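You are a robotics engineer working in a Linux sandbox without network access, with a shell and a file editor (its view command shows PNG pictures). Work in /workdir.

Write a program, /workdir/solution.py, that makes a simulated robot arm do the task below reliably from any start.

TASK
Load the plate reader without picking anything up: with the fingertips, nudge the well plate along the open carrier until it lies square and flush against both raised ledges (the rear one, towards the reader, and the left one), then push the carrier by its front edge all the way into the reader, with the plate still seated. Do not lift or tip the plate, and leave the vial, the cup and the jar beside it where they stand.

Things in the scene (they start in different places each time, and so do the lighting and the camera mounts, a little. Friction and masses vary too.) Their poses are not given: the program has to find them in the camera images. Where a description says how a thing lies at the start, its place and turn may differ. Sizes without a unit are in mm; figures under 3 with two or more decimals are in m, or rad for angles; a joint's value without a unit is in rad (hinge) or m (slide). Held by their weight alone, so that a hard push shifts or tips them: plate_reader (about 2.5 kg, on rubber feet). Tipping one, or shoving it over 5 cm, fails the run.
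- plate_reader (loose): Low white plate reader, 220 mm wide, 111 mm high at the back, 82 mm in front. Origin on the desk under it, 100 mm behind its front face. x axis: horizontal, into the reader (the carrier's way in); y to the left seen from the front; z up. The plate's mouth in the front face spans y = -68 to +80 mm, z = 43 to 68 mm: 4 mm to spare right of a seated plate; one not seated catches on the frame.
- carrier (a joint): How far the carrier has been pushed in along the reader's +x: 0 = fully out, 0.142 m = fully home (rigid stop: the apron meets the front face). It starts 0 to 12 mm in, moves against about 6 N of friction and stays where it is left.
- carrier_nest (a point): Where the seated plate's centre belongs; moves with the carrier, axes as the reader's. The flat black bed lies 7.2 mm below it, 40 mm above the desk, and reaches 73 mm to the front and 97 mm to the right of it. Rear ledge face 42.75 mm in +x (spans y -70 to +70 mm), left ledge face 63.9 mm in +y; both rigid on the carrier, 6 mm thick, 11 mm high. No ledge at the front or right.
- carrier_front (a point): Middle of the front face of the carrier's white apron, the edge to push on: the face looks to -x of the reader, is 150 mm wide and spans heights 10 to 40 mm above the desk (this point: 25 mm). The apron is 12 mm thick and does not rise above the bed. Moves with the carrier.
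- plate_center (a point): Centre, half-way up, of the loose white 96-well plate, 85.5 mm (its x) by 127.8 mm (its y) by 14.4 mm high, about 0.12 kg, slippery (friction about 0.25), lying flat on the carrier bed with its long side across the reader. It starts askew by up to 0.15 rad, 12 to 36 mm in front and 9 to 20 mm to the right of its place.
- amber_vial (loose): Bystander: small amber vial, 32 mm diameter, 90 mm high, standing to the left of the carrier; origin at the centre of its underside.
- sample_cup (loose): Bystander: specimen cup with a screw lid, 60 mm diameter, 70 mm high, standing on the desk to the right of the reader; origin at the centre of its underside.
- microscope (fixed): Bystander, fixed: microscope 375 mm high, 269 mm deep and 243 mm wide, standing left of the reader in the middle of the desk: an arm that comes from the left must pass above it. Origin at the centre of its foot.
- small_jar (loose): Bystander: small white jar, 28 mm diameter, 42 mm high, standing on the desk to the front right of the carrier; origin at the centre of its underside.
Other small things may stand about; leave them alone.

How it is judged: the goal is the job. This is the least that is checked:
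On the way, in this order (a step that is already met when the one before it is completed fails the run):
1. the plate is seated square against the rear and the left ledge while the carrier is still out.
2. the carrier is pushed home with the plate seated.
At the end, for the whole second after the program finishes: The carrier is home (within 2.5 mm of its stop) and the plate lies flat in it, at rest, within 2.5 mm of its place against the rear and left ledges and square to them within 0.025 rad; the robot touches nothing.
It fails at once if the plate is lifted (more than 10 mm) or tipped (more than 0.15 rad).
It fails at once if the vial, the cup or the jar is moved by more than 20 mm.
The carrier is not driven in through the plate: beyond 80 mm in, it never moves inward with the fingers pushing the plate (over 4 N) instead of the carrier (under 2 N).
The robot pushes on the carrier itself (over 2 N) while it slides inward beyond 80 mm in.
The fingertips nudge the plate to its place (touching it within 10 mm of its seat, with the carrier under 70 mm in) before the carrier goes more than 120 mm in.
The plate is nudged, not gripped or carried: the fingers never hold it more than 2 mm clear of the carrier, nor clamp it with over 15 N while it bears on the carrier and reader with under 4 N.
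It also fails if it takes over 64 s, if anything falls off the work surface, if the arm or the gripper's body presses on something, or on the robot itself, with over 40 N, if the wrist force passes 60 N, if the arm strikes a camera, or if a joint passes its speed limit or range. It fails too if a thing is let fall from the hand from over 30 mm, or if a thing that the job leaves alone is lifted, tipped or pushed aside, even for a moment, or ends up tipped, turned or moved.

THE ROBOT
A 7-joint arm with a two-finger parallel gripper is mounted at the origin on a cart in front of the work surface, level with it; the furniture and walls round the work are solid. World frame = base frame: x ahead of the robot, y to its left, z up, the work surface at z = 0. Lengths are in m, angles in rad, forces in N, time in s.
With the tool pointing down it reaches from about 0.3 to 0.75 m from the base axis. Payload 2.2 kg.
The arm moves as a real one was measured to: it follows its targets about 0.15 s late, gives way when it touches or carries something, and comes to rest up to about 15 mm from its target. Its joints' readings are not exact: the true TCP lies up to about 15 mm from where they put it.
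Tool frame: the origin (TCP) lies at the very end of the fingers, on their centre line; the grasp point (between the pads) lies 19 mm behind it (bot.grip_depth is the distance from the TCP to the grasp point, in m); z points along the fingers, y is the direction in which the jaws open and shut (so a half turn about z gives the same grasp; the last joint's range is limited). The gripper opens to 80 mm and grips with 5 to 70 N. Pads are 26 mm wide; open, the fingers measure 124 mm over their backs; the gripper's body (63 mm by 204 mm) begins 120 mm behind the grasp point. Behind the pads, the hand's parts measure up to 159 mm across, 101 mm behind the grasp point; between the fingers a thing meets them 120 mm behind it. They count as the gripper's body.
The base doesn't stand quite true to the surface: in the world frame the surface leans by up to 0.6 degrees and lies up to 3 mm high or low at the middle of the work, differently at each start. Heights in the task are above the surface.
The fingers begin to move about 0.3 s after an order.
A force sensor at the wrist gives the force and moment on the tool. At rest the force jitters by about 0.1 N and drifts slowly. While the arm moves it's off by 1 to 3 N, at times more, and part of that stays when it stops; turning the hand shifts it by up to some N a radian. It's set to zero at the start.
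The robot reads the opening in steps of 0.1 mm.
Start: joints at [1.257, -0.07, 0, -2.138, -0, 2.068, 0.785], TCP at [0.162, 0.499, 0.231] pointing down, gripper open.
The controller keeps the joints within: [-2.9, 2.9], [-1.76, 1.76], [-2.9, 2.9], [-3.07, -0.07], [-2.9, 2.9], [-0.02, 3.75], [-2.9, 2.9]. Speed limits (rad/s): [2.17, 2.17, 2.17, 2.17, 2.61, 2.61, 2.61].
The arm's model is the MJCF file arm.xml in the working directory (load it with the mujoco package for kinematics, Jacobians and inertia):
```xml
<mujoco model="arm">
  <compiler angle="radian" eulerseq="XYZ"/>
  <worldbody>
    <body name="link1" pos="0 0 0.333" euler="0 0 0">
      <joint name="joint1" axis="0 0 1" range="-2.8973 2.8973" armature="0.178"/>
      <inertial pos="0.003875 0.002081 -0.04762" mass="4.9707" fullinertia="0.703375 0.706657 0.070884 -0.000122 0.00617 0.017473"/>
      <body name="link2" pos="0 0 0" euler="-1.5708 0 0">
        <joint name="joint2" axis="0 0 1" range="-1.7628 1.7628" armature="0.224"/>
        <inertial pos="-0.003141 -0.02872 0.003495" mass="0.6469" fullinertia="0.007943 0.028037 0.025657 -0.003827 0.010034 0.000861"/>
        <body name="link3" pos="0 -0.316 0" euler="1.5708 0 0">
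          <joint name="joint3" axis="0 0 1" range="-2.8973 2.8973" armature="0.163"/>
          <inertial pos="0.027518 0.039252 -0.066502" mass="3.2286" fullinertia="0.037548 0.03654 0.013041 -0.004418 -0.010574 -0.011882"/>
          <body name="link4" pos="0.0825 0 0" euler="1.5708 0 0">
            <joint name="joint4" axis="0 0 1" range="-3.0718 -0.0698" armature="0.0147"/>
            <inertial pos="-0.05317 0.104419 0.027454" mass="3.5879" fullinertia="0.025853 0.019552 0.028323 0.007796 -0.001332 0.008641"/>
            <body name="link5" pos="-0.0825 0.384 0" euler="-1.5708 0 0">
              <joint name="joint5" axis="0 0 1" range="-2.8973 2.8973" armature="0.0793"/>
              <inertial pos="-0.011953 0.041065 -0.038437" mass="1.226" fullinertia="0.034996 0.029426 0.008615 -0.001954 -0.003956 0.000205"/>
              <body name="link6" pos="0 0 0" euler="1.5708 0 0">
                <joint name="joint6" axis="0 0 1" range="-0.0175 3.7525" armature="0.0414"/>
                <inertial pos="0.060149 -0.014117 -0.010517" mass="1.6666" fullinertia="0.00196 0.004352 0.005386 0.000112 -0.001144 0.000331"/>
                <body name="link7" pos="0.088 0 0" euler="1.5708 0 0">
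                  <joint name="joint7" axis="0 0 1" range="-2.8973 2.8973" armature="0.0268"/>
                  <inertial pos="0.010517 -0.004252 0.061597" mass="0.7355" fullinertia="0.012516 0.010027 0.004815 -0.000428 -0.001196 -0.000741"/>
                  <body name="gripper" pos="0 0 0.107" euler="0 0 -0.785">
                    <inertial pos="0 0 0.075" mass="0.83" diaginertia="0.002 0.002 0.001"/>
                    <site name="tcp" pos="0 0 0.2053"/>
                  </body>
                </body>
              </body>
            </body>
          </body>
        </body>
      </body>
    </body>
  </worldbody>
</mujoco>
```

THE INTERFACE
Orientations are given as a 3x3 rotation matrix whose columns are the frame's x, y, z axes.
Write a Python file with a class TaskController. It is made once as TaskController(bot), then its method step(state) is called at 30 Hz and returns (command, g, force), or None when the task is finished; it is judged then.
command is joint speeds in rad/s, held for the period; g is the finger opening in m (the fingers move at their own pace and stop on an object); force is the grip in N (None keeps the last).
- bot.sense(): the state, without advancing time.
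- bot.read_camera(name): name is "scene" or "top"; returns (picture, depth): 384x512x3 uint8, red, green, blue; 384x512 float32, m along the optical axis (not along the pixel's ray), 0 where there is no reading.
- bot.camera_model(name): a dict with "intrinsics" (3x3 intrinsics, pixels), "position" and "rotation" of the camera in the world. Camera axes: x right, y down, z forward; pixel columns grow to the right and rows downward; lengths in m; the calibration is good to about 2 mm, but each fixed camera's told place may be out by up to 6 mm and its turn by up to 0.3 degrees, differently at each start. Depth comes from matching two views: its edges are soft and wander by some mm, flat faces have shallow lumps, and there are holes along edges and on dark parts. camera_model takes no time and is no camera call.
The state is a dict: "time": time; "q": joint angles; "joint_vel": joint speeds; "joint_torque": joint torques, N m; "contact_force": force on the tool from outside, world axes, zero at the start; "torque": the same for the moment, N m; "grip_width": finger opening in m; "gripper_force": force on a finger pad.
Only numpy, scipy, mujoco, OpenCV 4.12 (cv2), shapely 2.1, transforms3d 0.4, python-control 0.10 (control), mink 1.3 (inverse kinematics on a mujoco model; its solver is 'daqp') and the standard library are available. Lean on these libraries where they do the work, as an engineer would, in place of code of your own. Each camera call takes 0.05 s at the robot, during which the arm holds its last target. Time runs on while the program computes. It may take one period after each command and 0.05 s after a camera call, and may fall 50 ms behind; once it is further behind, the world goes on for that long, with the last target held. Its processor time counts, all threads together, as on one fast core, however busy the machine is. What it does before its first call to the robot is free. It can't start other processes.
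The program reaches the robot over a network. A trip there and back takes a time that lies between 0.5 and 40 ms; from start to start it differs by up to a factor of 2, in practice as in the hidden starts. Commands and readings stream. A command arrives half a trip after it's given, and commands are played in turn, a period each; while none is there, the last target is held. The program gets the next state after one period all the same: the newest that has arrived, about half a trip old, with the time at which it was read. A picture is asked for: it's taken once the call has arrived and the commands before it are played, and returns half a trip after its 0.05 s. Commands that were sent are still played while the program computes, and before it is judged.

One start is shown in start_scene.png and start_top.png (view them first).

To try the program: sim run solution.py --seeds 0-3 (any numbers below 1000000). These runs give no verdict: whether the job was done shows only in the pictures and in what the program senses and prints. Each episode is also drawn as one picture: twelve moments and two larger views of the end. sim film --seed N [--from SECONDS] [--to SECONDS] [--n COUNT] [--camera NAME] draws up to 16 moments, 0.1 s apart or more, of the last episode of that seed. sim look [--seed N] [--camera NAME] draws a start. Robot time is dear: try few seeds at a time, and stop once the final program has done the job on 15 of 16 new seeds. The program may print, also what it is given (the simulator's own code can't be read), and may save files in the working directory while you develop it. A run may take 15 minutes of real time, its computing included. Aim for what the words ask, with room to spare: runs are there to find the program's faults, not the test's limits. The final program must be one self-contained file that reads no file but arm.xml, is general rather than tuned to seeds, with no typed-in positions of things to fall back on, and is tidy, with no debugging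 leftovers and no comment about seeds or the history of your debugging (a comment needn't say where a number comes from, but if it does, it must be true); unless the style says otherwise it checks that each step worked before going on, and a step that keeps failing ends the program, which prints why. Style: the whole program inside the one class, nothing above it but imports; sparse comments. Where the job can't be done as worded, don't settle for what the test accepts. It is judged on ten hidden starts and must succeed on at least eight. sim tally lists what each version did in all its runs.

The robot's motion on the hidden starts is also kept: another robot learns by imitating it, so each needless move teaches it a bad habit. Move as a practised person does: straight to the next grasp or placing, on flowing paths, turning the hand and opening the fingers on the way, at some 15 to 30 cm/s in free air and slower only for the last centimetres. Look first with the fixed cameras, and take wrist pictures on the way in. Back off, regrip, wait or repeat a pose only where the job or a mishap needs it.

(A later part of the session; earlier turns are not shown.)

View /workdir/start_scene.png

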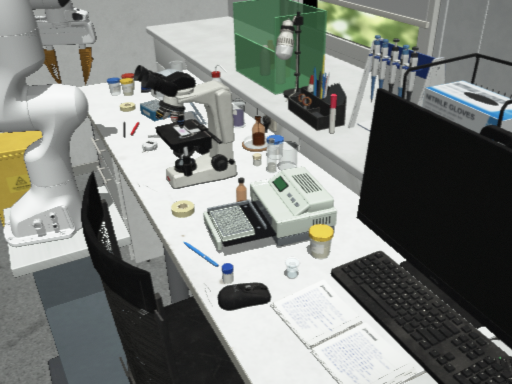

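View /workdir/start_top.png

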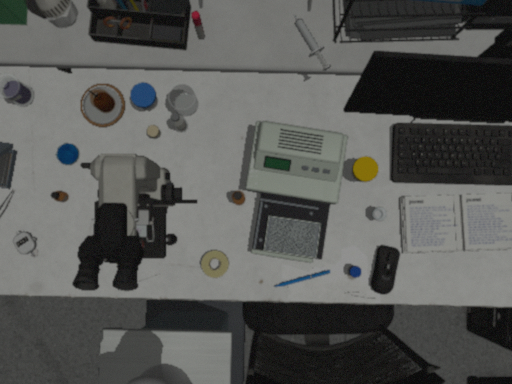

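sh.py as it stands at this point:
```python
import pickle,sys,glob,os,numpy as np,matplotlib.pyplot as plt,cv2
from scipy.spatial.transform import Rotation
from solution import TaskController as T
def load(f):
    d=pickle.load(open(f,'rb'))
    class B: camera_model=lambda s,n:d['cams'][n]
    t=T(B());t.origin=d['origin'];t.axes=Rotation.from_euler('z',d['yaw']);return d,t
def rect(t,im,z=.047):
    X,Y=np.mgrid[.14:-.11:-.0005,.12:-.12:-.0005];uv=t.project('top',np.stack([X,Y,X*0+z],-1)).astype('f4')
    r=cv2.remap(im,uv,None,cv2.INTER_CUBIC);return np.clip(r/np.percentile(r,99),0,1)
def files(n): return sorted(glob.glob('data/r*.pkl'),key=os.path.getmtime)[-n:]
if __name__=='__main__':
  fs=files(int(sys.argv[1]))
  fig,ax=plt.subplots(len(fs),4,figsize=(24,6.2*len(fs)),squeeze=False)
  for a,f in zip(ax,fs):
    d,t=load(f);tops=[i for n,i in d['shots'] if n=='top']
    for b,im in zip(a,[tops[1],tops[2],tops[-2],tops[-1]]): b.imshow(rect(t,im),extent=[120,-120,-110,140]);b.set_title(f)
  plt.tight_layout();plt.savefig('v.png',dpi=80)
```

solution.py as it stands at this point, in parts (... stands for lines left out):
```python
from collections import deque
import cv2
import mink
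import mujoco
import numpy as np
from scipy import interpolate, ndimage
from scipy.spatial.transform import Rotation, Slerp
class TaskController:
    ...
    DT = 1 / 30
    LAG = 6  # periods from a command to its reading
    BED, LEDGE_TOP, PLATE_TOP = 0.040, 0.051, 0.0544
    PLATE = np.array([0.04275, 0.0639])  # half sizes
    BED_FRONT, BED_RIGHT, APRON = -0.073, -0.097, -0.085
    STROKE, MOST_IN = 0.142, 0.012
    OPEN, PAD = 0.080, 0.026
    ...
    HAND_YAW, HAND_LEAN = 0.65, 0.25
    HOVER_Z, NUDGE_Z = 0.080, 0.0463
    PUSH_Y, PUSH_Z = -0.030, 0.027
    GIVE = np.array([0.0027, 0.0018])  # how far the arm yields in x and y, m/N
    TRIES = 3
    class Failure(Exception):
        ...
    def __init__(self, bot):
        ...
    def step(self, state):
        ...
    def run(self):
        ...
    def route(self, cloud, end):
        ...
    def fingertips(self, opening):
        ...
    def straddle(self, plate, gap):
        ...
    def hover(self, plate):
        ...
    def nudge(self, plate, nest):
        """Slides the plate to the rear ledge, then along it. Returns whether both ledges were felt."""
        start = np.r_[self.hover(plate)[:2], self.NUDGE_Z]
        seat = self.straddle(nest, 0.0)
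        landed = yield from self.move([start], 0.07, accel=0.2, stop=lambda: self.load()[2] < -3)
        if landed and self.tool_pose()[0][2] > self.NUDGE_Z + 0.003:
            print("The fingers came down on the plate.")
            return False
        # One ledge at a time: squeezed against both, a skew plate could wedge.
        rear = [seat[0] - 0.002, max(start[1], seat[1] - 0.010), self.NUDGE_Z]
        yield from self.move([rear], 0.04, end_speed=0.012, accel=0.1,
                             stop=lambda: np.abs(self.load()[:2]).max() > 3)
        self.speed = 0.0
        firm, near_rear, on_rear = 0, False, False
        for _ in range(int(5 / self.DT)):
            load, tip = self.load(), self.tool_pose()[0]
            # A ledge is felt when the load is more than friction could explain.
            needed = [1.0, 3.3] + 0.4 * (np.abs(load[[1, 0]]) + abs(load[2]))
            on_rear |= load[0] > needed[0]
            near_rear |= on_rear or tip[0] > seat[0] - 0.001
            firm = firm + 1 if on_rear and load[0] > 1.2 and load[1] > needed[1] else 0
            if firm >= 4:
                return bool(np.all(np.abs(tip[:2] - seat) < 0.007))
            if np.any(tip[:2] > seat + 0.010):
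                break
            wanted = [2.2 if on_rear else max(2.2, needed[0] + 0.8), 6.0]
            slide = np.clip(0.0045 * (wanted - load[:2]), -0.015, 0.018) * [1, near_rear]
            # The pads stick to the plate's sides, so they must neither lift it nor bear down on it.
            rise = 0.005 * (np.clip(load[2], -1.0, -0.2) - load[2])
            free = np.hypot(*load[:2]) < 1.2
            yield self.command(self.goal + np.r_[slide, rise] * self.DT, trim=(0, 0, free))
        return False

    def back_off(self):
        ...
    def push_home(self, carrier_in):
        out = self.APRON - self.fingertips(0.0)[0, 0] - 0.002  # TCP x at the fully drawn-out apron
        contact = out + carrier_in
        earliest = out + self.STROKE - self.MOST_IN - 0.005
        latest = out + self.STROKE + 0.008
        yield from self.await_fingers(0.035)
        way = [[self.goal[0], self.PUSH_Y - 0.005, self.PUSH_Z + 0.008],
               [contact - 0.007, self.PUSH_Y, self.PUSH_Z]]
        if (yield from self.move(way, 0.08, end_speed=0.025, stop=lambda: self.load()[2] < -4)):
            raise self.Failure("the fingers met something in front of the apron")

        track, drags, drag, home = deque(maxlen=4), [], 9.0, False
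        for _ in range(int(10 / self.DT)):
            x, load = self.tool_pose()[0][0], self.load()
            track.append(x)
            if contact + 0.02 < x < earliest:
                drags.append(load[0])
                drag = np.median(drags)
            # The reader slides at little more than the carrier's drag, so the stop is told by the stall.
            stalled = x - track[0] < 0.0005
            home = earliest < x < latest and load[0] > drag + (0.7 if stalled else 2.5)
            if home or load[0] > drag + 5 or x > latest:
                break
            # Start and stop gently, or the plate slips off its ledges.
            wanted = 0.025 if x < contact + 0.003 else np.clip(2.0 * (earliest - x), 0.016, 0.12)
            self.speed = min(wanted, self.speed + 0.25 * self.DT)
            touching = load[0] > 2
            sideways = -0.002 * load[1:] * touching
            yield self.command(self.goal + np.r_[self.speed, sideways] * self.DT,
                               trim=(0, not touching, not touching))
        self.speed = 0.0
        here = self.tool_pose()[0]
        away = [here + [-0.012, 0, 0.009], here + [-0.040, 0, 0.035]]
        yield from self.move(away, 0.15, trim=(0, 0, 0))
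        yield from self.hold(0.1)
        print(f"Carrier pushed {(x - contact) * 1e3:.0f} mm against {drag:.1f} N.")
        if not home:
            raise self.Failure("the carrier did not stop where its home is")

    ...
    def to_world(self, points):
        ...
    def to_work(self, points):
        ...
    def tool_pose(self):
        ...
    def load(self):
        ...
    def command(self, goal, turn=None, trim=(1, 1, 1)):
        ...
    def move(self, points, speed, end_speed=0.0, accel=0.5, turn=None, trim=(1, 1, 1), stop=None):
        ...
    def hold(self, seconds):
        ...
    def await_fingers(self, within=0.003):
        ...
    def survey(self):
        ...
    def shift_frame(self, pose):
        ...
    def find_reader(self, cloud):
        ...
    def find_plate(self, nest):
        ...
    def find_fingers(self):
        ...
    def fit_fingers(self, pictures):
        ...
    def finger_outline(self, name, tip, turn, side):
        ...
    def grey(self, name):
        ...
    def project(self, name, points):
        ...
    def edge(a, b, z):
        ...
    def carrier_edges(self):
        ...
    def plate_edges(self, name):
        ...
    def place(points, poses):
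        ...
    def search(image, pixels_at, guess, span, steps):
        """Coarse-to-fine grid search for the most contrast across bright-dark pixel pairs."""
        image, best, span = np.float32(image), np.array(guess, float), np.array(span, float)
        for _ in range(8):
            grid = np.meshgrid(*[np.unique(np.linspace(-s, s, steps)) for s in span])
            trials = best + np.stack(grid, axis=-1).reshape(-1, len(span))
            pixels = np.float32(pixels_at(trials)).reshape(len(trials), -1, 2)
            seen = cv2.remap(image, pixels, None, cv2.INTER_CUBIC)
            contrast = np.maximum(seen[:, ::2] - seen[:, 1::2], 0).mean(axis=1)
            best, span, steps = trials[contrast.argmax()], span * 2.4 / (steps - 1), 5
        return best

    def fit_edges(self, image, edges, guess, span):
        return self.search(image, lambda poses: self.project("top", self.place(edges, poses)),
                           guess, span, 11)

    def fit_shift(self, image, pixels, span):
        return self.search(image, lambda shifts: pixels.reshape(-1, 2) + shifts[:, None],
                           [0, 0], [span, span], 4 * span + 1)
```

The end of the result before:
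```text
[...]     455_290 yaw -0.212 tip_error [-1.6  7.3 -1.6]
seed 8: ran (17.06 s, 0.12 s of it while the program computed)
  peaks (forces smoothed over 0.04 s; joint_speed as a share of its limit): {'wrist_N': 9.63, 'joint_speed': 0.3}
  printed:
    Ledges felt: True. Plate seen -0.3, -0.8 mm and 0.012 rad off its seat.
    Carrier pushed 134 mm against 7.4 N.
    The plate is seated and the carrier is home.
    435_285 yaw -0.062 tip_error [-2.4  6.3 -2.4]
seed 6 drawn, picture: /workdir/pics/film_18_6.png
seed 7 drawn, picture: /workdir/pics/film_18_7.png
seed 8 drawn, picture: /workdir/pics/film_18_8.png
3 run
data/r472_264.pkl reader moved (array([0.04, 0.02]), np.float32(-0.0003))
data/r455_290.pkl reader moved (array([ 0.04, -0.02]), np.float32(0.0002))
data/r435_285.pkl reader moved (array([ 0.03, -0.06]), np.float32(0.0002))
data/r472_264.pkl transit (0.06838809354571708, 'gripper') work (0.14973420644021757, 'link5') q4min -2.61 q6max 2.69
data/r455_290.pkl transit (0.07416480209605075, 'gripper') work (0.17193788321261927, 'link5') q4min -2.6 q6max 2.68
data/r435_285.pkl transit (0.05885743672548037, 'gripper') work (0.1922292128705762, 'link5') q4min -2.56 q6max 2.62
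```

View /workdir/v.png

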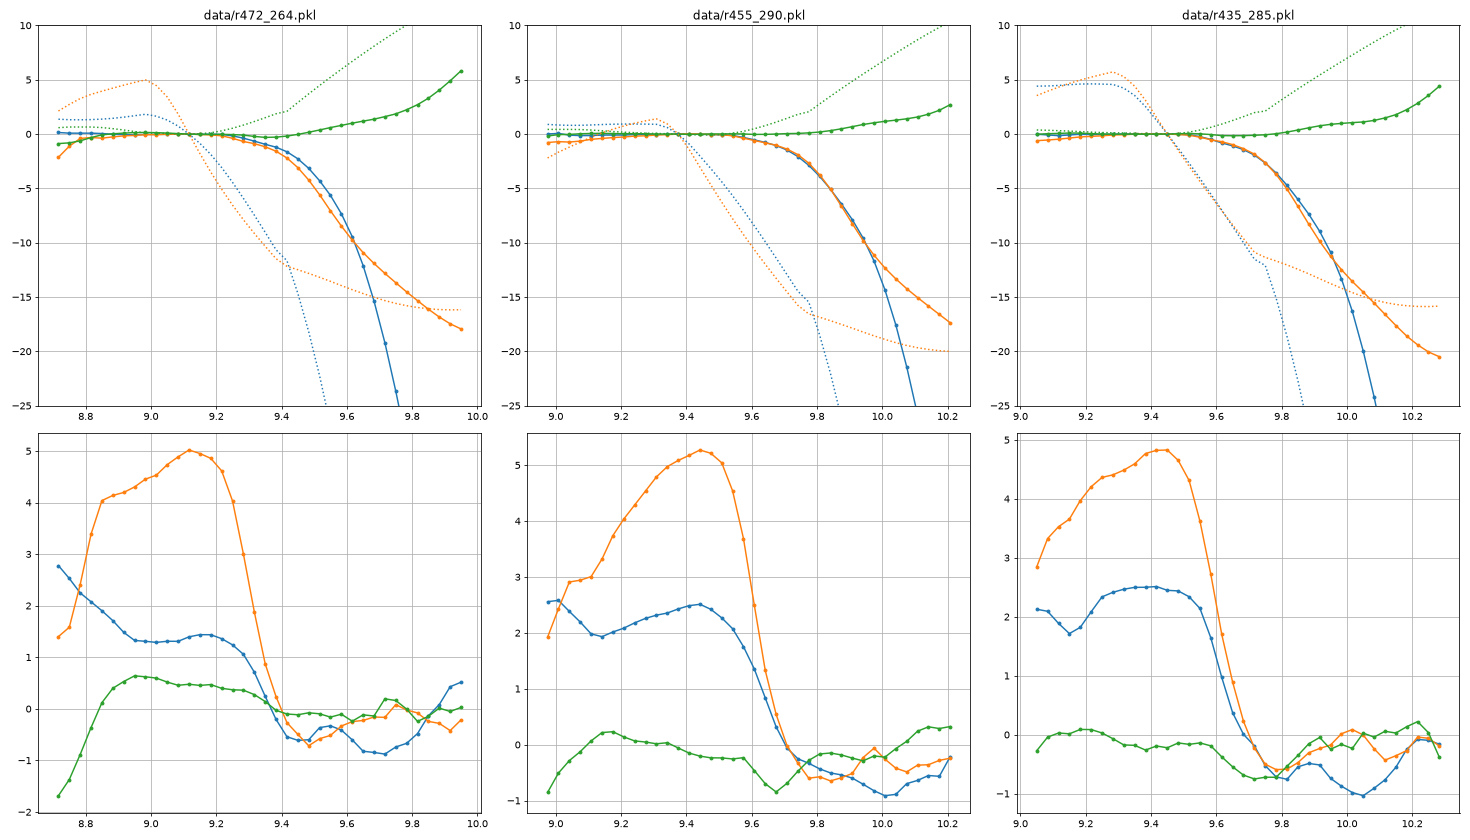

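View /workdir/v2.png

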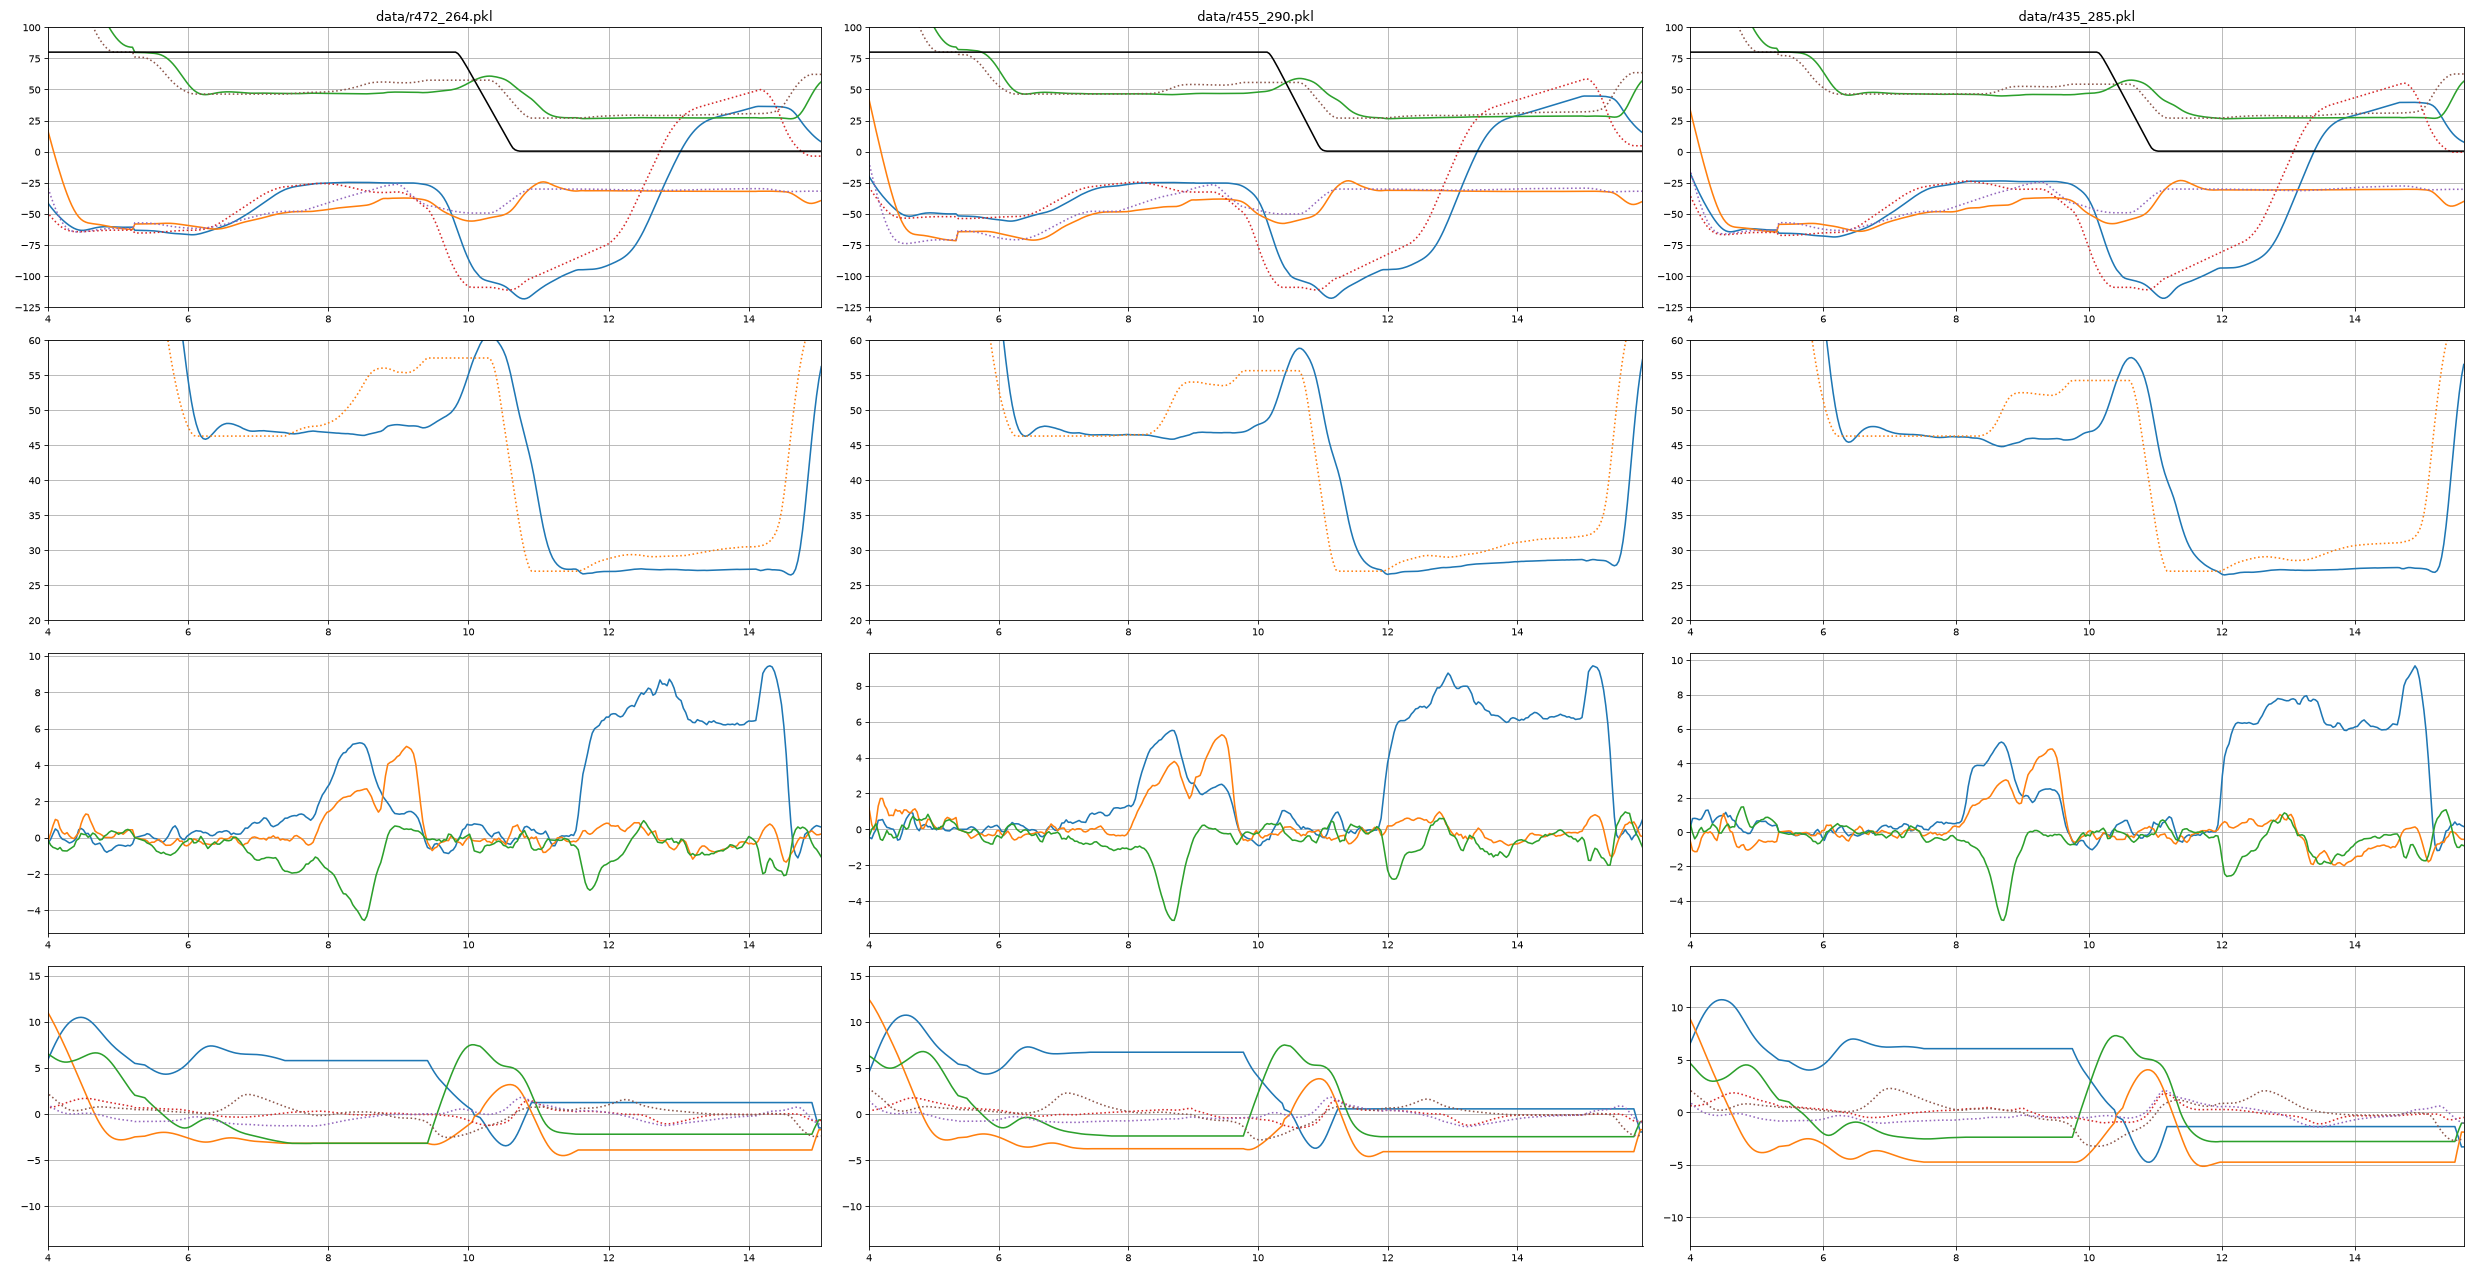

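```bash
cd /workdir; python - <<'E'
s=open('solution.py').read()
s=s.replace("rise = 0.005 * (np.clip(load[2], -1.0, -0.2) - load[2])","rise = 0.004 * (np.clip(load[2], -1.4, -0.5) - load[2])")
s=s.replace("0.016, 0.12)","0.016, 0.10)")
s=s.replace("        return best\n","        return best, contrast.max()\n")
s=s.replace('''        return self.search(image, lambda poses: self.project("top", self.place(edges, poses)),
                           guess, span, 11)
''','''        pose, contrast = self.search(
            image, lambda poses: self.project("top", self.place(edges, poses)), guess, span, 11)
        if contrast < 0.05 * image.mean():
            raise self.Failure("cannot make out the edges of the carrier and the plate")
        return pose
''')
s=s.replace("[span, span], 4 * span + 1)","[span, span], 4 * span + 1)[0]")
s=s.replace('''    def fit_edges(self, image, edges, guess, span):
''','''    def fit_edges(self, image, edges, guess, span):
        """The planar pose at which the edges best match the top picture."""
''').replace('''    def fit_shift(self, image, pixels, span):
''','''    def fit_shift(self, image, pixels, span):
        """The shift in pixels at which the pairs best match the picture."""
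''')
open('solution.py','w').write(s)
E
cat > ck.py <<'E'
from sh import *
np.set_printoptions(precision=1,suppress=True)
for f in files(20):
    d,t=load(f);S=d['shots'];cs=[];o=t.search
    def se(im,*a):
        r=o(im,*a);cs.append(round(float(r[1]/im.mean()),2));return r
    t.search=se;top=S[0][1].mean(2)
    t.fit_edges(top,t.carrier_edges(),np.zeros(3),[.016,.012,.08]);t.fit_edges(top,t.plate_edges('top'),[-.024,-.014,0],[.02,.012,.25])
    t.grey=lambda n:S[4][1].mean(2);t.find_plate(np.zeros(3));t.search=o
    L=d['log'];G=np.array([l[1] for l in L]);i=next(k for k in range(100,len(G)) if (G[k]==G[k-1]).all() and (G[k]!=G[k+1]).any())
    t.state=L[i+1][0];t.scene_shift=d['shift'];e,m=t.fit_fingers(dict(S[2:4]));print(f,cs,e*1e3,round(m,2))
E
python ck.py; cat solution.py
```

```text
data/r459_289.pkl [0.56, 0.61, 0.55, 0.46] [-1.   9.7 -4.7] 0.11
data/r478_231.pkl [0.58, 0.6, 0.56, 0.55] [-6.2 15.2 -3.7] 0.07
data/r492_197.pkl [0.53, 0.56, 0.45, 0.35] [-4.2  1.8 -0.1] 0.0
data/r468_183.pkl [0.56, 0.53, 0.61, 0.38] [-12.1   6.5  -5.3] 0.17
data/r485_214.pkl [0.48, 0.63, 0.46, 0.44] [-1.   9.7 -2.2] 0.13
data/r463_210.pkl [0.6, 0.54, 0.54, 0.33] [-5.7  7.6 -2.3] 0.0
data/r472_264.pkl [0.43, 0.38, 0.49, 0.29] [-2.6  4.3 -4. ] 0.06
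data/r455_290.pkl [0.59, 0.5, 0.52, 0.37] [-1.7  7.5 -2. ] 0.08
data/r435_285.pkl [0.48, 0.42, 0.46, 0.34] [-2.6  6.2 -2.7] 0.18
from collections import deque

import cv2
import mink
import mujoco
import numpy as np
from scipy import interpolate, ndimage
from scipy.spatial.transform import Rotation, Slerp


class TaskController:
    """Nudges the plate into its corner with two open fingertips, then pushes the carrier home.

    Positions are in the work frame: the reader's axes, with the origin on the desk
    under the nest as first seen. Planar poses are (x, y, yaw).
    """

    DT = 1 / 30
    LAG = 6  # periods from a command to its reading
    BED, LEDGE_TOP, PLATE_TOP = 0.040, 0.051, 0.0544
    PLATE = np.array([0.04275, 0.0639])  # half sizes
    BED_FRONT, BED_RIGHT, APRON = -0.073, -0.097, -0.085
    STROKE, MOST_IN = 0.142, 0.012
    OPEN, PAD = 0.080, 0.026
    # Turned, the fingers straddle the plate's corner. Leaning back, they show to the top
    # camera and the wrist keeps away from the microscope.
    HAND_YAW, HAND_LEAN = 0.65, 0.25
    HOVER_Z, NUDGE_Z = 0.080, 0.0463
    PUSH_Y, PUSH_Z = -0.030, 0.027
    GIVE = np.array([0.0027, 0.0018])  # how far the arm yields in x and y, m/N
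    TRIES = 3

    class Failure(Exception):
        pass

    def __init__(self, bot):
        self.bot = bot
        self.model = mujoco.MjModel.from_xml_path("arm.xml")
        self.target = mink.Configuration(self.model)
        self.actual = mink.Configuration(self.model)
        self.reach = mink.FrameTask("tcp", "site", 1.0, 0.4)
        self.posture = mink.PostureTask(self.model, [0, 0, 0.03, 0, 0, 0, 0])
        self.posture.set_target(np.zeros(7))
        self.limits = [mink.ConfigurationLimit(self.model)]
        self.hand = Rotation.from_euler("ZYX", [self.HAND_YAW, -self.HAND_LEAN, np.pi])
        self.cameras = {name: bot.camera_model(name) for name in ("top", "scene")}
        self.origin, self.axes = np.zeros(3), Rotation.identity()
        self.tip_error = np.zeros(3)  # fingertips as seen minus as the joints put them
        self.trim, self.trim_turn = np.zeros(3), np.zeros(3)
        self.forces, self.force_zero = deque(maxlen=3), np.zeros(3)
        self.grip, self.speed = self.OPEN, 0.0
        self.script = self.run()

    def step(self, state):
        self.state = state
        self.forces.append(state["contact_force"])
        try:
            return next(self.script), self.grip, 10.0
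        except self.Failure as why:
            print("Stopped:", why)
        except StopIteration:
            print("The plate is seated and the carrier is home.")
        return None

    # ---- The job ----

    def run(self):
        self.target.update(self.state["q"])
        cloud, plate = self.survey()
        self.goal, self.turn = self.tool_pose()
        self.sent = deque([(self.goal, self.turn)] * self.LAG, maxlen=self.LAG)
        yield from self.move(self.route(cloud, self.hover(plate)), 0.30, turn=self.hand)
        nest = np.zeros(3)
        for attempt in range(self.TRIES):
            if attempt:
                self.grip = self.OPEN
                yield from self.move([np.r_[self.goal[:2], self.HOVER_Z - 0.01], self.hover(plate)], 0.10)
                yield from self.await_fingers(0.002)
            yield from self.find_fingers()
            felt = yield from self.nudge(plate, nest)
            yield from self.back_off()
            nest, plate = self.find_plate(nest)
            miss = plate - nest
            print(f"Ledges felt: {felt}. Plate seen {miss[0] * 1e3:.1f}, {miss[1] * 1e3:.1f} mm "
                  f"and {miss[2]:.3f} rad off its seat.")
            if nest[0] > 0.025:
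                raise self.Failure("the carrier slid in while the plate was being seated")
            # The picture is only good to about a pixel, so it has to be closer if touch is in doubt.
            if np.all(np.abs(miss) < np.array([0.0024, 0.0024, 0.025]) * (1.0 if felt else 0.5)):
                yield from self.push_home(nest[0])
                return
        raise self.Failure("the plate would not seat")

    def route(self, cloud, end):
        """Waypoints of an arc round the base that clears whatever stands on the way."""
        start, stop = self.to_world(self.goal), self.to_world(end)
        (r0, a0), (r1, a1) = [(np.hypot(*p[:2]), np.arctan2(p[1], p[0])) for p in (start, stop)]
        r, a = np.hypot(*cloud[:, :2].T), np.arctan2(cloud[:, 1], cloud[:, 0])
        tall = (r > 0.24) & (r < 0.62) & (a > a1) & (a < a0 - 0.4) & (cloud[:, 2] > 0.2)
        if tall.sum() < 100:
            raise self.Failure("cannot see the microscope that the arm has to pass")
        top = np.percentile(cloud[tall, 2], 99.5) + 0.06
        right, left = np.percentile(a[tall], [1, 99])
        arc = [(left + 0.25, top - 0.02), ((left + right) / 2, top),
               (right - 0.2, top - 0.06), (a1, 0.17)]
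        points = []
        for angle, z in arc:
            radius = np.interp(angle, [a1, a0], [r1, r0])
            points.append(self.to_work([radius * np.cos(angle), radius * np.sin(angle), z]))
        return points + [end]

    def fingertips(self, opening):
        """Where the leading corners of the left and right pad bear, from the TCP."""
        return self.hand.apply([[self.PAD / 2 - 0.003, side * opening / 2, 0] for side in (-1, 1)])

    def straddle(self, plate, gap):
        """TCP x, y that puts one fingertip `gap` off the plate's front, the other off its right."""
        normals = Rotation.from_euler("z", plate[2]).as_matrix()[:2, :2].T
        along = np.sum(normals * self.fingertips(self.OPEN)[:, :2], axis=1)
        return plate[:2] - normals.T @ (self.PLATE + gap + along)

    def hover(self, plate):
        return np.r_[self.straddle(plate, 0.010), self.HOVER_Z]

    def nudge(self, plate, nest):
        """Slides the plate to the rear ledge, then along it. Returns whether both ledges were felt."""
        start = np.r_[self.hover(plate)[:2], self.NUDGE_Z]
        seat = self.straddle(nest, 0.0)
        landed = yield from self.move([start], 0.07, accel=0.2, stop=lambda: self.load()[2] < -3)
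        if landed and self.tool_pose()[0][2] > self.NUDGE_Z + 0.003:
            print("The fingers came down on the plate.")
            return False
        # One ledge at a time: squeezed against both, a skew plate could wedge.
        rear = [seat[0] - 0.002, max(start[1], seat[1] - 0.010), self.NUDGE_Z]
        yield from self.move([rear], 0.04, end_speed=0.012, accel=0.1,
                             stop=lambda: np.abs(self.load()[:2]).max() > 3)
        self.speed = 0.0
        firm, near_rear, on_rear = 0, False, False
        for _ in range(int(5 / self.DT)):
            load, tip = self.load(), self.tool_pose()[0]
            # A ledge is felt when the load is more than friction could explain.
            needed = [1.0, 3.3] + 0.4 * (np.abs(load[[1, 0]]) + abs(load[2]))
            on_rear |= load[0] > needed[0]
            near_rear |= on_rear or tip[0] > seat[0] - 0.001
            firm = firm + 1 if on_rear and load[0] > 1.2 and load[1] > needed[1] else 0
            if firm >= 4:
                return bool(np.all(np.abs(tip[:2] - seat) < 0.007))
            if np.any(tip[:2] > seat + 0.010):
                break
            wanted = [2.2 if on_rear else max(2.2, needed[0] + 0.8), 6.0]
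            slide = np.clip(0.0045 * (wanted - load[:2]), -0.015, 0.018) * [1, near_rear]
            # The pads stick to the plate's sides, so they must neither lift it nor bear down on it.
            rise = 0.004 * (np.clip(load[2], -1.4, -0.5) - load[2])
            free = np.hypot(*load[:2]) < 1.2
            yield self.command(self.goal + np.r_[slide, rise] * self.DT, trim=(0, 0, free))
        return False

    def back_off(self):
        """Draws back to ahead of the apron, shutting the fingers once they clear the plate."""
        here = self.tool_pose()[0]
        # Both fingers let go together: one still pressing would drag the plate along.
        slack = self.goal - np.r_[np.clip(self.load()[:2], 0, 7) * self.GIVE, 0]
        clear = slack + [-0.010, -0.009, 0.002]
        yield from self.move([slack, clear], 0.06, end_speed=0.06, trim=(0, 0, 0))
        self.sent.extend([(self.goal, self.turn)] * self.LAG)
        end = [min(here[0] - 0.05, self.APRON - 0.024), here[1] - 0.012, max(clear[2], here[2] + 0.006)]
        for speeds in self.move([end], 0.15, trim=(0.3, 0.3, 1)):
            if self.goal[0] < here[0] - 0.028:
                self.grip = 0.0
            yield speeds

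    def push_home(self, carrier_in):
        out = self.APRON - self.fingertips(0.0)[0, 0] - 0.002  # TCP x at the fully drawn-out apron
        contact = out + carrier_in
        earliest = out + self.STROKE - self.MOST_IN - 0.005
        latest = out + self.STROKE + 0.008
        yield from self.await_fingers(0.035)
        way = [[self.goal[0], self.PUSH_Y - 0.005, self.PUSH_Z + 0.008],
               [contact - 0.007, self.PUSH_Y, self.PUSH_Z]]
        if (yield from self.move(way, 0.08, end_speed=0.025, stop=lambda: self.load()[2] < -4)):
            raise self.Failure("the fingers met something in front of the apron")

        track, drags, drag, home = deque(maxlen=4), [], 9.0, False
        for _ in range(int(10 / self.DT)):
            x, load = self.tool_pose()[0][0], self.load()
            track.append(x)
            if contact + 0.02 < x < earliest:
                drags.append(load[0])
                drag = np.median(drags)
            # The reader slides at little more than the carrier's drag, so the stop is told by the stall.
            stalled = x - track[0] < 0.0005
            home = earliest < x < latest and load[0] > drag + (0.7 if stalled else 2.5)
            if home or load[0] > drag + 5 or x > latest:
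                break
            # Start and stop gently, or the plate slips off its ledges.
            wanted = 0.025 if x < contact + 0.003 else np.clip(2.0 * (earliest - x), 0.016, 0.10)
            self.speed = min(wanted, self.speed + 0.25 * self.DT)
            touching = load[0] > 2
            sideways = -0.002 * load[1:] * touching
            yield self.command(self.goal + np.r_[self.speed, sideways] * self.DT,
                               trim=(0, not touching, not touching))
        self.speed = 0.0
        here = self.tool_pose()[0]
        away = [here + [-0.012, 0, 0.009], here + [-0.040, 0, 0.035]]
        yield from self.move(away, 0.15, trim=(0, 0, 0))
        yield from self.hold(0.1)
        print(f"Carrier pushed {(x - contact) * 1e3:.0f} mm against {drag:.1f} N.")
        if not home:
            raise self.Failure("the carrier did not stop where its home is")

    # ---- Motion ----

    def to_world(self, points):
        return self.axes.apply(points) + self.origin

    def to_work(self, points):
        return self.axes.inv().apply(points - self.origin)

    def tool_pose(self):
        self.actual.update(self.state["q"])
        pose = self.actual.get_transform_frame_to_world("tcp", "site")
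        turn = Rotation.from_matrix(pose.rotation().as_matrix())
        return self.to_work(pose.translation()) + self.tip_error, self.axes.inv() * turn

    def load(self):
        """Force of the fingers on what they touch."""
        return self.axes.inv().apply(self.force_zero - np.mean(self.forces, axis=0))

    def command(self, goal, turn=None, trim=(1, 1, 1)):
        """Joint speeds towards a pose; an integrator on the `trim` axes takes out the arm's sag."""
        self.goal, self.turn = goal, self.turn if turn is None else turn
        (tip, tip_turn), (due, due_turn) = self.tool_pose(), self.sent[0]
        self.sent.append((self.goal, self.turn))
        self.trim = np.clip(self.trim + 2.5 * self.DT * (due - tip) * trim, -0.02, 0.02)
        twist = (due_turn * tip_turn.inv()).as_rotvec()
        self.trim_turn = np.clip(self.trim_turn + 1.0 * self.DT * twist, -0.06, 0.06)
        rotation = self.axes * Rotation.from_rotvec(self.trim_turn) * self.turn
        self.reach.set_target(mink.SE3.from_rotation_and_translation(
            mink.SO3.from_matrix(rotation.as_matrix()),
            self.to_world(goal + self.trim - self.tip_error)))
        before = self.target.q
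        velocity = mink.solve_ik(self.target, [self.reach, self.posture], self.DT, "daqp",
                                 1e-5, limits=self.limits)
        velocity /= max(1.0, np.abs(velocity).max() / 1.5)
        self.target.update(before + velocity * self.DT)
        return velocity

    def move(self, points, speed, end_speed=0.0, accel=0.5, turn=None, trim=(1, 1, 1), stop=None):
        """Follows a spline through the points. Returns True if `stop` cut it short."""
        points = np.vstack([self.goal, points])
        knots = np.r_[0, np.cumsum(np.linalg.norm(np.diff(points, axis=0), axis=1) + 1e-9)]
        path = interpolate.CubicSpline(knots, points, bc_type="natural")
        turns = Slerp([0, 1], Rotation.concatenate([self.turn, self.turn if turn is None else turn]))
        done, length = 0.0, knots[-1]
        while done < length:
            if stop and stop():
                self.speed = 0.0
                return True
            braking = np.sqrt(end_speed ** 2 + 1.4 * accel * (length - done))
            self.speed = min(speed, self.speed + accel * self.DT, braking)
            done = min(length, done + self.speed * self.DT / np.linalg.norm(path(done, 1)))
            share = min(1.0, done / length / 0.9)
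            yield self.command(path(done), turns(share ** 2 * (3 - 2 * share)), trim)
        self.speed = end_speed
        return False

    def hold(self, seconds):
        for _ in range(round(seconds / self.DT)):
            yield self.command(self.goal)

    def await_fingers(self, within=0.003):
        for _ in range(int(3 / self.DT)):
            if abs(self.state["grip_width"] - self.grip) < within:
                return
            yield self.command(self.goal)
        raise self.Failure("the fingers do not follow their order")

    # ---- Vision ----

    def survey(self):
        """Sets the work frame. Returns the top camera's point cloud and the plate's pose."""
        picture, depth = self.bot.read_camera("top")
        top, scene = picture.mean(axis=2), self.grey("scene")
        cam = self.cameras["top"]
        v, u = np.nonzero(depth)
        rays = np.c_[u, v, np.ones(len(u))] @ np.linalg.inv(cam["intrinsics"]).T
        cloud = (rays * depth[v, u, None]) @ cam["rotation"].T + cam["position"]
        self.shift_frame(self.find_reader(cloud))
        self.shift_frame(self.fit_edges(top, self.carrier_edges(), np.zeros(3), [0.016, 0.012, 0.08]))
        plate = self.fit_edges(top, self.plate_edges("top"), [-0.024, -0.014, 0], [0.02, 0.012, 0.25])

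        # The two cameras disagree by some pixels on where the carrier is.
        edges = np.concatenate([self.carrier_edges()[::2], self.place(self.plate_edges("scene"), plate)])
        self.scene_shift = self.fit_shift(scene, self.project("scene", edges), 7)
        return cloud, plate

    def shift_frame(self, pose):
        self.origin = self.to_world([pose[0], pose[1], 0])
        self.axes = self.axes * Rotation.from_euler("z", pose[2])

    def find_reader(self, cloud):
        """Rough pose of the nest, from matching the reader's shape to a height map."""
        desk = cloud[np.abs(cloud[:, 2]) < 0.025]
        height = np.clip(cloud[:, 2] - np.median(desk[:, 2]), 0, 0.15)
        cell, half = 0.008, 27
        bins = [np.arange(0, 1, cell), np.arange(-0.9, 0.9, cell)]
        count = np.histogram2d(*cloud[::2, :2].T, bins)[0]
        total = np.histogram2d(*cloud[::2, :2].T, bins, weights=height[::2])[0]
        heights = np.float32(total / np.maximum(count, 1))
        gx, gy = np.mgrid[-half:half + 1, -half:half + 1] * cell
        found = []
        for yaw in np.arange(-0.9, 0.9, 0.06):
            x, y = gx * np.cos(yaw) + gy * np.sin(yaw), gy * np.cos(yaw) - gx * np.sin(yaw)
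            body = np.interp(x, [0.04, 0.1], [0.082, 0.111]) * ((x > 0) & (np.abs(y) < 0.11))
            carrier = 0.047 * ((x <= 0) & (x > -0.148) & (y > self.BED_RIGHT) & (y < 0.072))
            mask = (x > -0.175) & (x < 0.15) & (np.abs(y) < 0.125)
            misfit = cv2.matchTemplate(heights, np.float32(body + carrier), cv2.TM_SQDIFF,
                                       mask=np.float32(mask))
            least, _, (j, i), _ = cv2.minMaxLoc(misfit)
            found.append((least / mask.sum(), bins[0][i + half], bins[1][j + half], yaw))
        misfit, x, y, yaw = min(found)
        if misfit > 0.022 ** 2:
            raise self.Failure("cannot find the reader")
        return x + cell / 2 - 0.064 * np.cos(yaw), y + cell / 2 - 0.064 * np.sin(yaw), yaw

    def find_plate(self, nest):
        image = self.grey("top")
        nest = self.fit_edges(image, self.carrier_edges(), nest + [0.005, 0, 0], [0.012, 0, 0])
        plate = self.fit_edges(image, self.plate_edges("top"), nest + [-0.02, -0.012, 0],
                               [0.025, 0.015, 0.25])
        return nest, plate

    def find_fingers(self):
        """Measures where the fingertips really are, relative to the carrier, with both cameras."""
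        for _ in range(self.TRIES):
            yield from self.hold(0.25)
            self.force_zero = np.mean(self.forces, axis=0)
            pictures = {name: self.bot.read_camera(name)[0] for name in ("top", "scene")}
            self.state = self.bot.sense()
            error, misfit = self.fit_fingers(pictures)
            if misfit < 1.5 and np.linalg.norm(error) < 0.03:
                self.tip_error += error
                self.goal = self.goal + error
                self.sent.extend([(self.goal, self.turn)] * self.LAG)
                return
        raise self.Failure("the cameras disagree on where the fingers are")

    def fit_fingers(self, pictures):
        tip, turn = self.tool_pose()
        rows, shifts = [], []
        for name, picture in pictures.items():
            red, green, _ = np.float32(picture).transpose(2, 0, 1)
            orange = np.clip(red - 1.06 * green, 0, None)
            edges = [self.finger_outline(name, tip, turn, side) for side in (-1, 1)]
            shifts.append(self.fit_shift(orange, np.concatenate(edges), 12))
            if name == "scene":
                shifts[-1] = shifts[-1] - self.scene_shift
            rows.append((self.project(name, tip + 1e-3 * np.eye(3)) - self.project(name, tip)).T / 1e-3)
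        rows, shifts = np.vstack(rows), np.concatenate(shifts)
        error = np.linalg.lstsq(rows, shifts, rcond=None)[0]
        return error, np.linalg.norm(rows @ error - shifts)

    def finger_outline(self, name, tip, turn, side):
        """Pixel pairs just inside and outside the silhouette of a finger's wedge-shaped end."""
        inner = self.state["grip_width"] / 2
        corners = [[x, side * (inner + y), -up] for x in (-self.PAD / 2, self.PAD / 2)
                   for up in (0, 0.06) for y in (0, 0.003 + 0.33 * up)]
        pixels = self.project(name, tip + turn.apply(corners))
        hull = cv2.convexHull(np.float32(pixels), returnPoints=False).ravel()
        pairs = []
        for i, j in zip(hull, np.roll(hull, -1)):
            edge = pixels[j] - pixels[i]
            length = np.linalg.norm(edge)
            inward = np.array([-edge[1], edge[0]]) / length
            for u in np.arange(0.5, length) / length:
                if (1 - u) * corners[i][2] + u * corners[j][2] > -0.04:
                    pairs.append(pixels[i] + u * edge + np.outer([0.7, -0.7], inward))
        return np.array(pairs)

    def grey(self, name):
        return self.bot.read_camera(name)[0].mean(axis=2)

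    def project(self, name, points):
        cam = self.cameras[name]
        world = points @ self.axes.as_matrix().T + self.origin
        p = (world - cam["position"]) @ (cam["rotation"] @ cam["intrinsics"].T)
        return p[..., :2] / p[..., 2:]

    @staticmethod
    def edge(a, b, z):
        """Point pairs astride an edge that is bright to the left of a -> b and dark to its right."""
        left = np.array([a[1] - b[1], b[0] - a[0], 0])
        line = np.linspace([*a, z], [*b, z], 26)[1:-1]
        return line[:, None] + np.outer([0.0018, -0.0018], left / np.linalg.norm(left))

    def carrier_edges(self):
        ledge = self.PLATE[0] + 0.006
        return np.array([
            self.edge((self.BED_FRONT, self.BED_RIGHT), (self.BED_FRONT, 0.06), self.BED),
            self.edge((0.045, self.BED_RIGHT), (self.BED_FRONT, self.BED_RIGHT), self.BED),
            self.edge((ledge, -0.07), (ledge, 0.07), self.LEDGE_TOP)])

    def plate_edges(self, name):
        """The plate's silhouette: its foot on the sides that face the camera, else its top."""
        view = self.to_work(self.cameras[name]["position"])[:2]
        corners = self.PLATE * [[1, 1], [-1, 1], [-1, -1], [1, -1]]
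        return np.array([self.edge(a, b, self.BED if (a + b) @ (view - a) > 0 else self.PLATE_TOP)
                         for a, b in zip(corners, np.roll(corners, -1, axis=0))])

    @staticmethod
    def place(points, poses):
        """The points moved by one planar pose or by each of several."""
        x, y, yaw = (np.reshape(v, np.shape(v) + (1,) * (points.ndim - 1)) for v in np.transpose(poses))
        px, py, pz = np.moveaxis(points, -1, 0)
        c, s = np.cos(yaw), np.sin(yaw)
        return np.stack(np.broadcast_arrays(x + c * px - s * py, y + s * px + c * py, pz), axis=-1)

    @staticmethod
    def search(image, pixels_at, guess, span, steps):
        """Coarse-to-fine grid search for the most contrast across bright-dark pixel pairs."""
        image, best, span = np.float32(image), np.array(guess, float), np.array(span, float)
        for _ in range(8):
            grid = np.meshgrid(*[np.unique(np.linspace(-s, s, steps)) for s in span])
            trials = best + np.stack(grid, axis=-1).reshape(-1, len(span))
            pixels = np.float32(pixels_at(trials)).reshape(len(trials), -1, 2)
            seen = cv2.remap(image, pixels, None, cv2.INTER_CUBIC)
            contrast = np.maximum(seen[:, ::2] - seen[:, 1::2], 0).mean(axis=1)
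            best, span, steps = trials[contrast.argmax()], span * 2.4 / (steps - 1), 5
        return best, contrast.max()

    def fit_edges(self, image, edges, guess, span):
        """The planar pose at which the edges best match the top picture."""
        pose, contrast = self.search(
            image, lambda poses: self.project("top", self.place(edges, poses)), guess, span, 11)
        if contrast < 0.05 * image.mean():
            raise self.Failure("cannot make out the edges of the carrier and the plate")
        return pose

    def fit_shift(self, image, pixels, span):
        """The shift in pixels at which the pairs best match the picture."""
        return self.search(image, lambda shifts: pixels.reshape(-1, 2) + shifts[:, None],
                           [0, 0], [span, span], 4 * span + 1)[0]
```

```bash
cd /workdir; sed -i 's/from scipy import interpolate, ndimage/from scipy import interpolate/; s/contrast < 0.05 \*/contrast < 0.12 */; s/def await_fingers(self, within=0.003)/def await_fingers(self, within)/' solution.py; sim run solution.py --seeds 100-105
```

```text
seed 100: ran (24.43 s, 0.15 s of it while the program computed)
  peaks (forces smoothed over 0.04 s; joint_speed as a share of its limit): {'wrist_N': 8.58, 'joint_speed': 0.31}
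  printed:
    Ledges felt: False. Plate seen 0.6, -2.0 mm and 0.004 rad off its seat.
    Ledges felt: False. Plate seen 0.9, -2.3 mm and -0.001 rad off its seat.
    Ledges felt: False. Plate seen 0.7, -2.3 mm and 0.002 rad off its seat.
    Stopped: the plate would not seat
seed 101: ran (17.08 s, 0.15 s of it while the program computed)
  peaks (forces smoothed over 0.04 s; joint_speed as a share of its limit): {'wrist_N': 9.42, 'joint_speed': 0.29}
  printed:
    Ledges felt: True. Plate seen -0.1, -1.4 mm and -0.011 rad off its seat.
    Carrier pushed 140 mm against 7.6 N.
    The plate is seated and the carrier is home.
seed 102: ran (23.45 s, 0.15 s of it while the program computed)
  peaks (forces smoothed over 0.04 s; joint_speed as a share of its limit): {'wrist_N': 8.87, 'joint_speed': 0.3}
  printed:
    Ledges felt: False. Plate seen -0.0, 7.7 mm and 0.001 rad off its seat.
    Ledges felt: False. Plate seen -0.0, 7.7 mm and 0.001 rad off its seat.
    Ledges felt: False. Plate seen 0.2, 7.6 mm and 0.003 rad off its seat.
    Stopped: the plate would not seat
seed 103: ran (16.87 s, 0.14 s of it while the program computed)
  peaks (forces smoothed over 0.04 s; joint_speed as a share of its limit): {'wrist_N': 9.28, 'joint_speed': 0.29}
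  printed:
    Ledges felt: True. Plate seen 0.6, 0.3 mm and -0.005 rad off its seat.
    Carrier pushed 139 mm against 7.2 N.
    The plate is seated and the carrier is home.
seed 104: ran (16.87 s, 0.13 s of it while the program computed)
  peaks (forces smoothed over 0.04 s; joint_speed as a share of its limit): {'wrist_N': 9.55, 'joint_speed': 0.29}
  printed:
    Ledges felt: True. Plate seen -0.0, -1.1 mm and -0.002 rad off its seat.
    Carrier pushed 139 mm against 7.3 N.
    The plate is seated and the carrier is home.
seed 105: ran (16.76 s, 0.16 s of it while the program computed)
  peaks (forces smoothed over 0.04 s; joint_speed as a share of its limit): {'wrist_N': 9.41, 'joint_speed': 0.3}
  printed:
    Ledges felt: True. Plate seen 0.6, 0.6 mm and -0.002 rad off its seat.
    Carrier pushed 138 mm against 7.4 N.
    The plate is seated and the carrier is home.
seed 100 drawn, picture: /workdir/pics/film_24_100.png
seed 101 drawn, picture: /workdir/pics/film_24_101.png
seed 102 drawn, picture: /workdir/pics/film_24_102.png
seed 103 drawn, picture: /workdir/pics/film_24_103.png
seed 104 drawn, picture: /workdir/pics/film_24_104.png
seed 105 drawn, picture: /workdir/pics/film_24_105.png
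6 run
```

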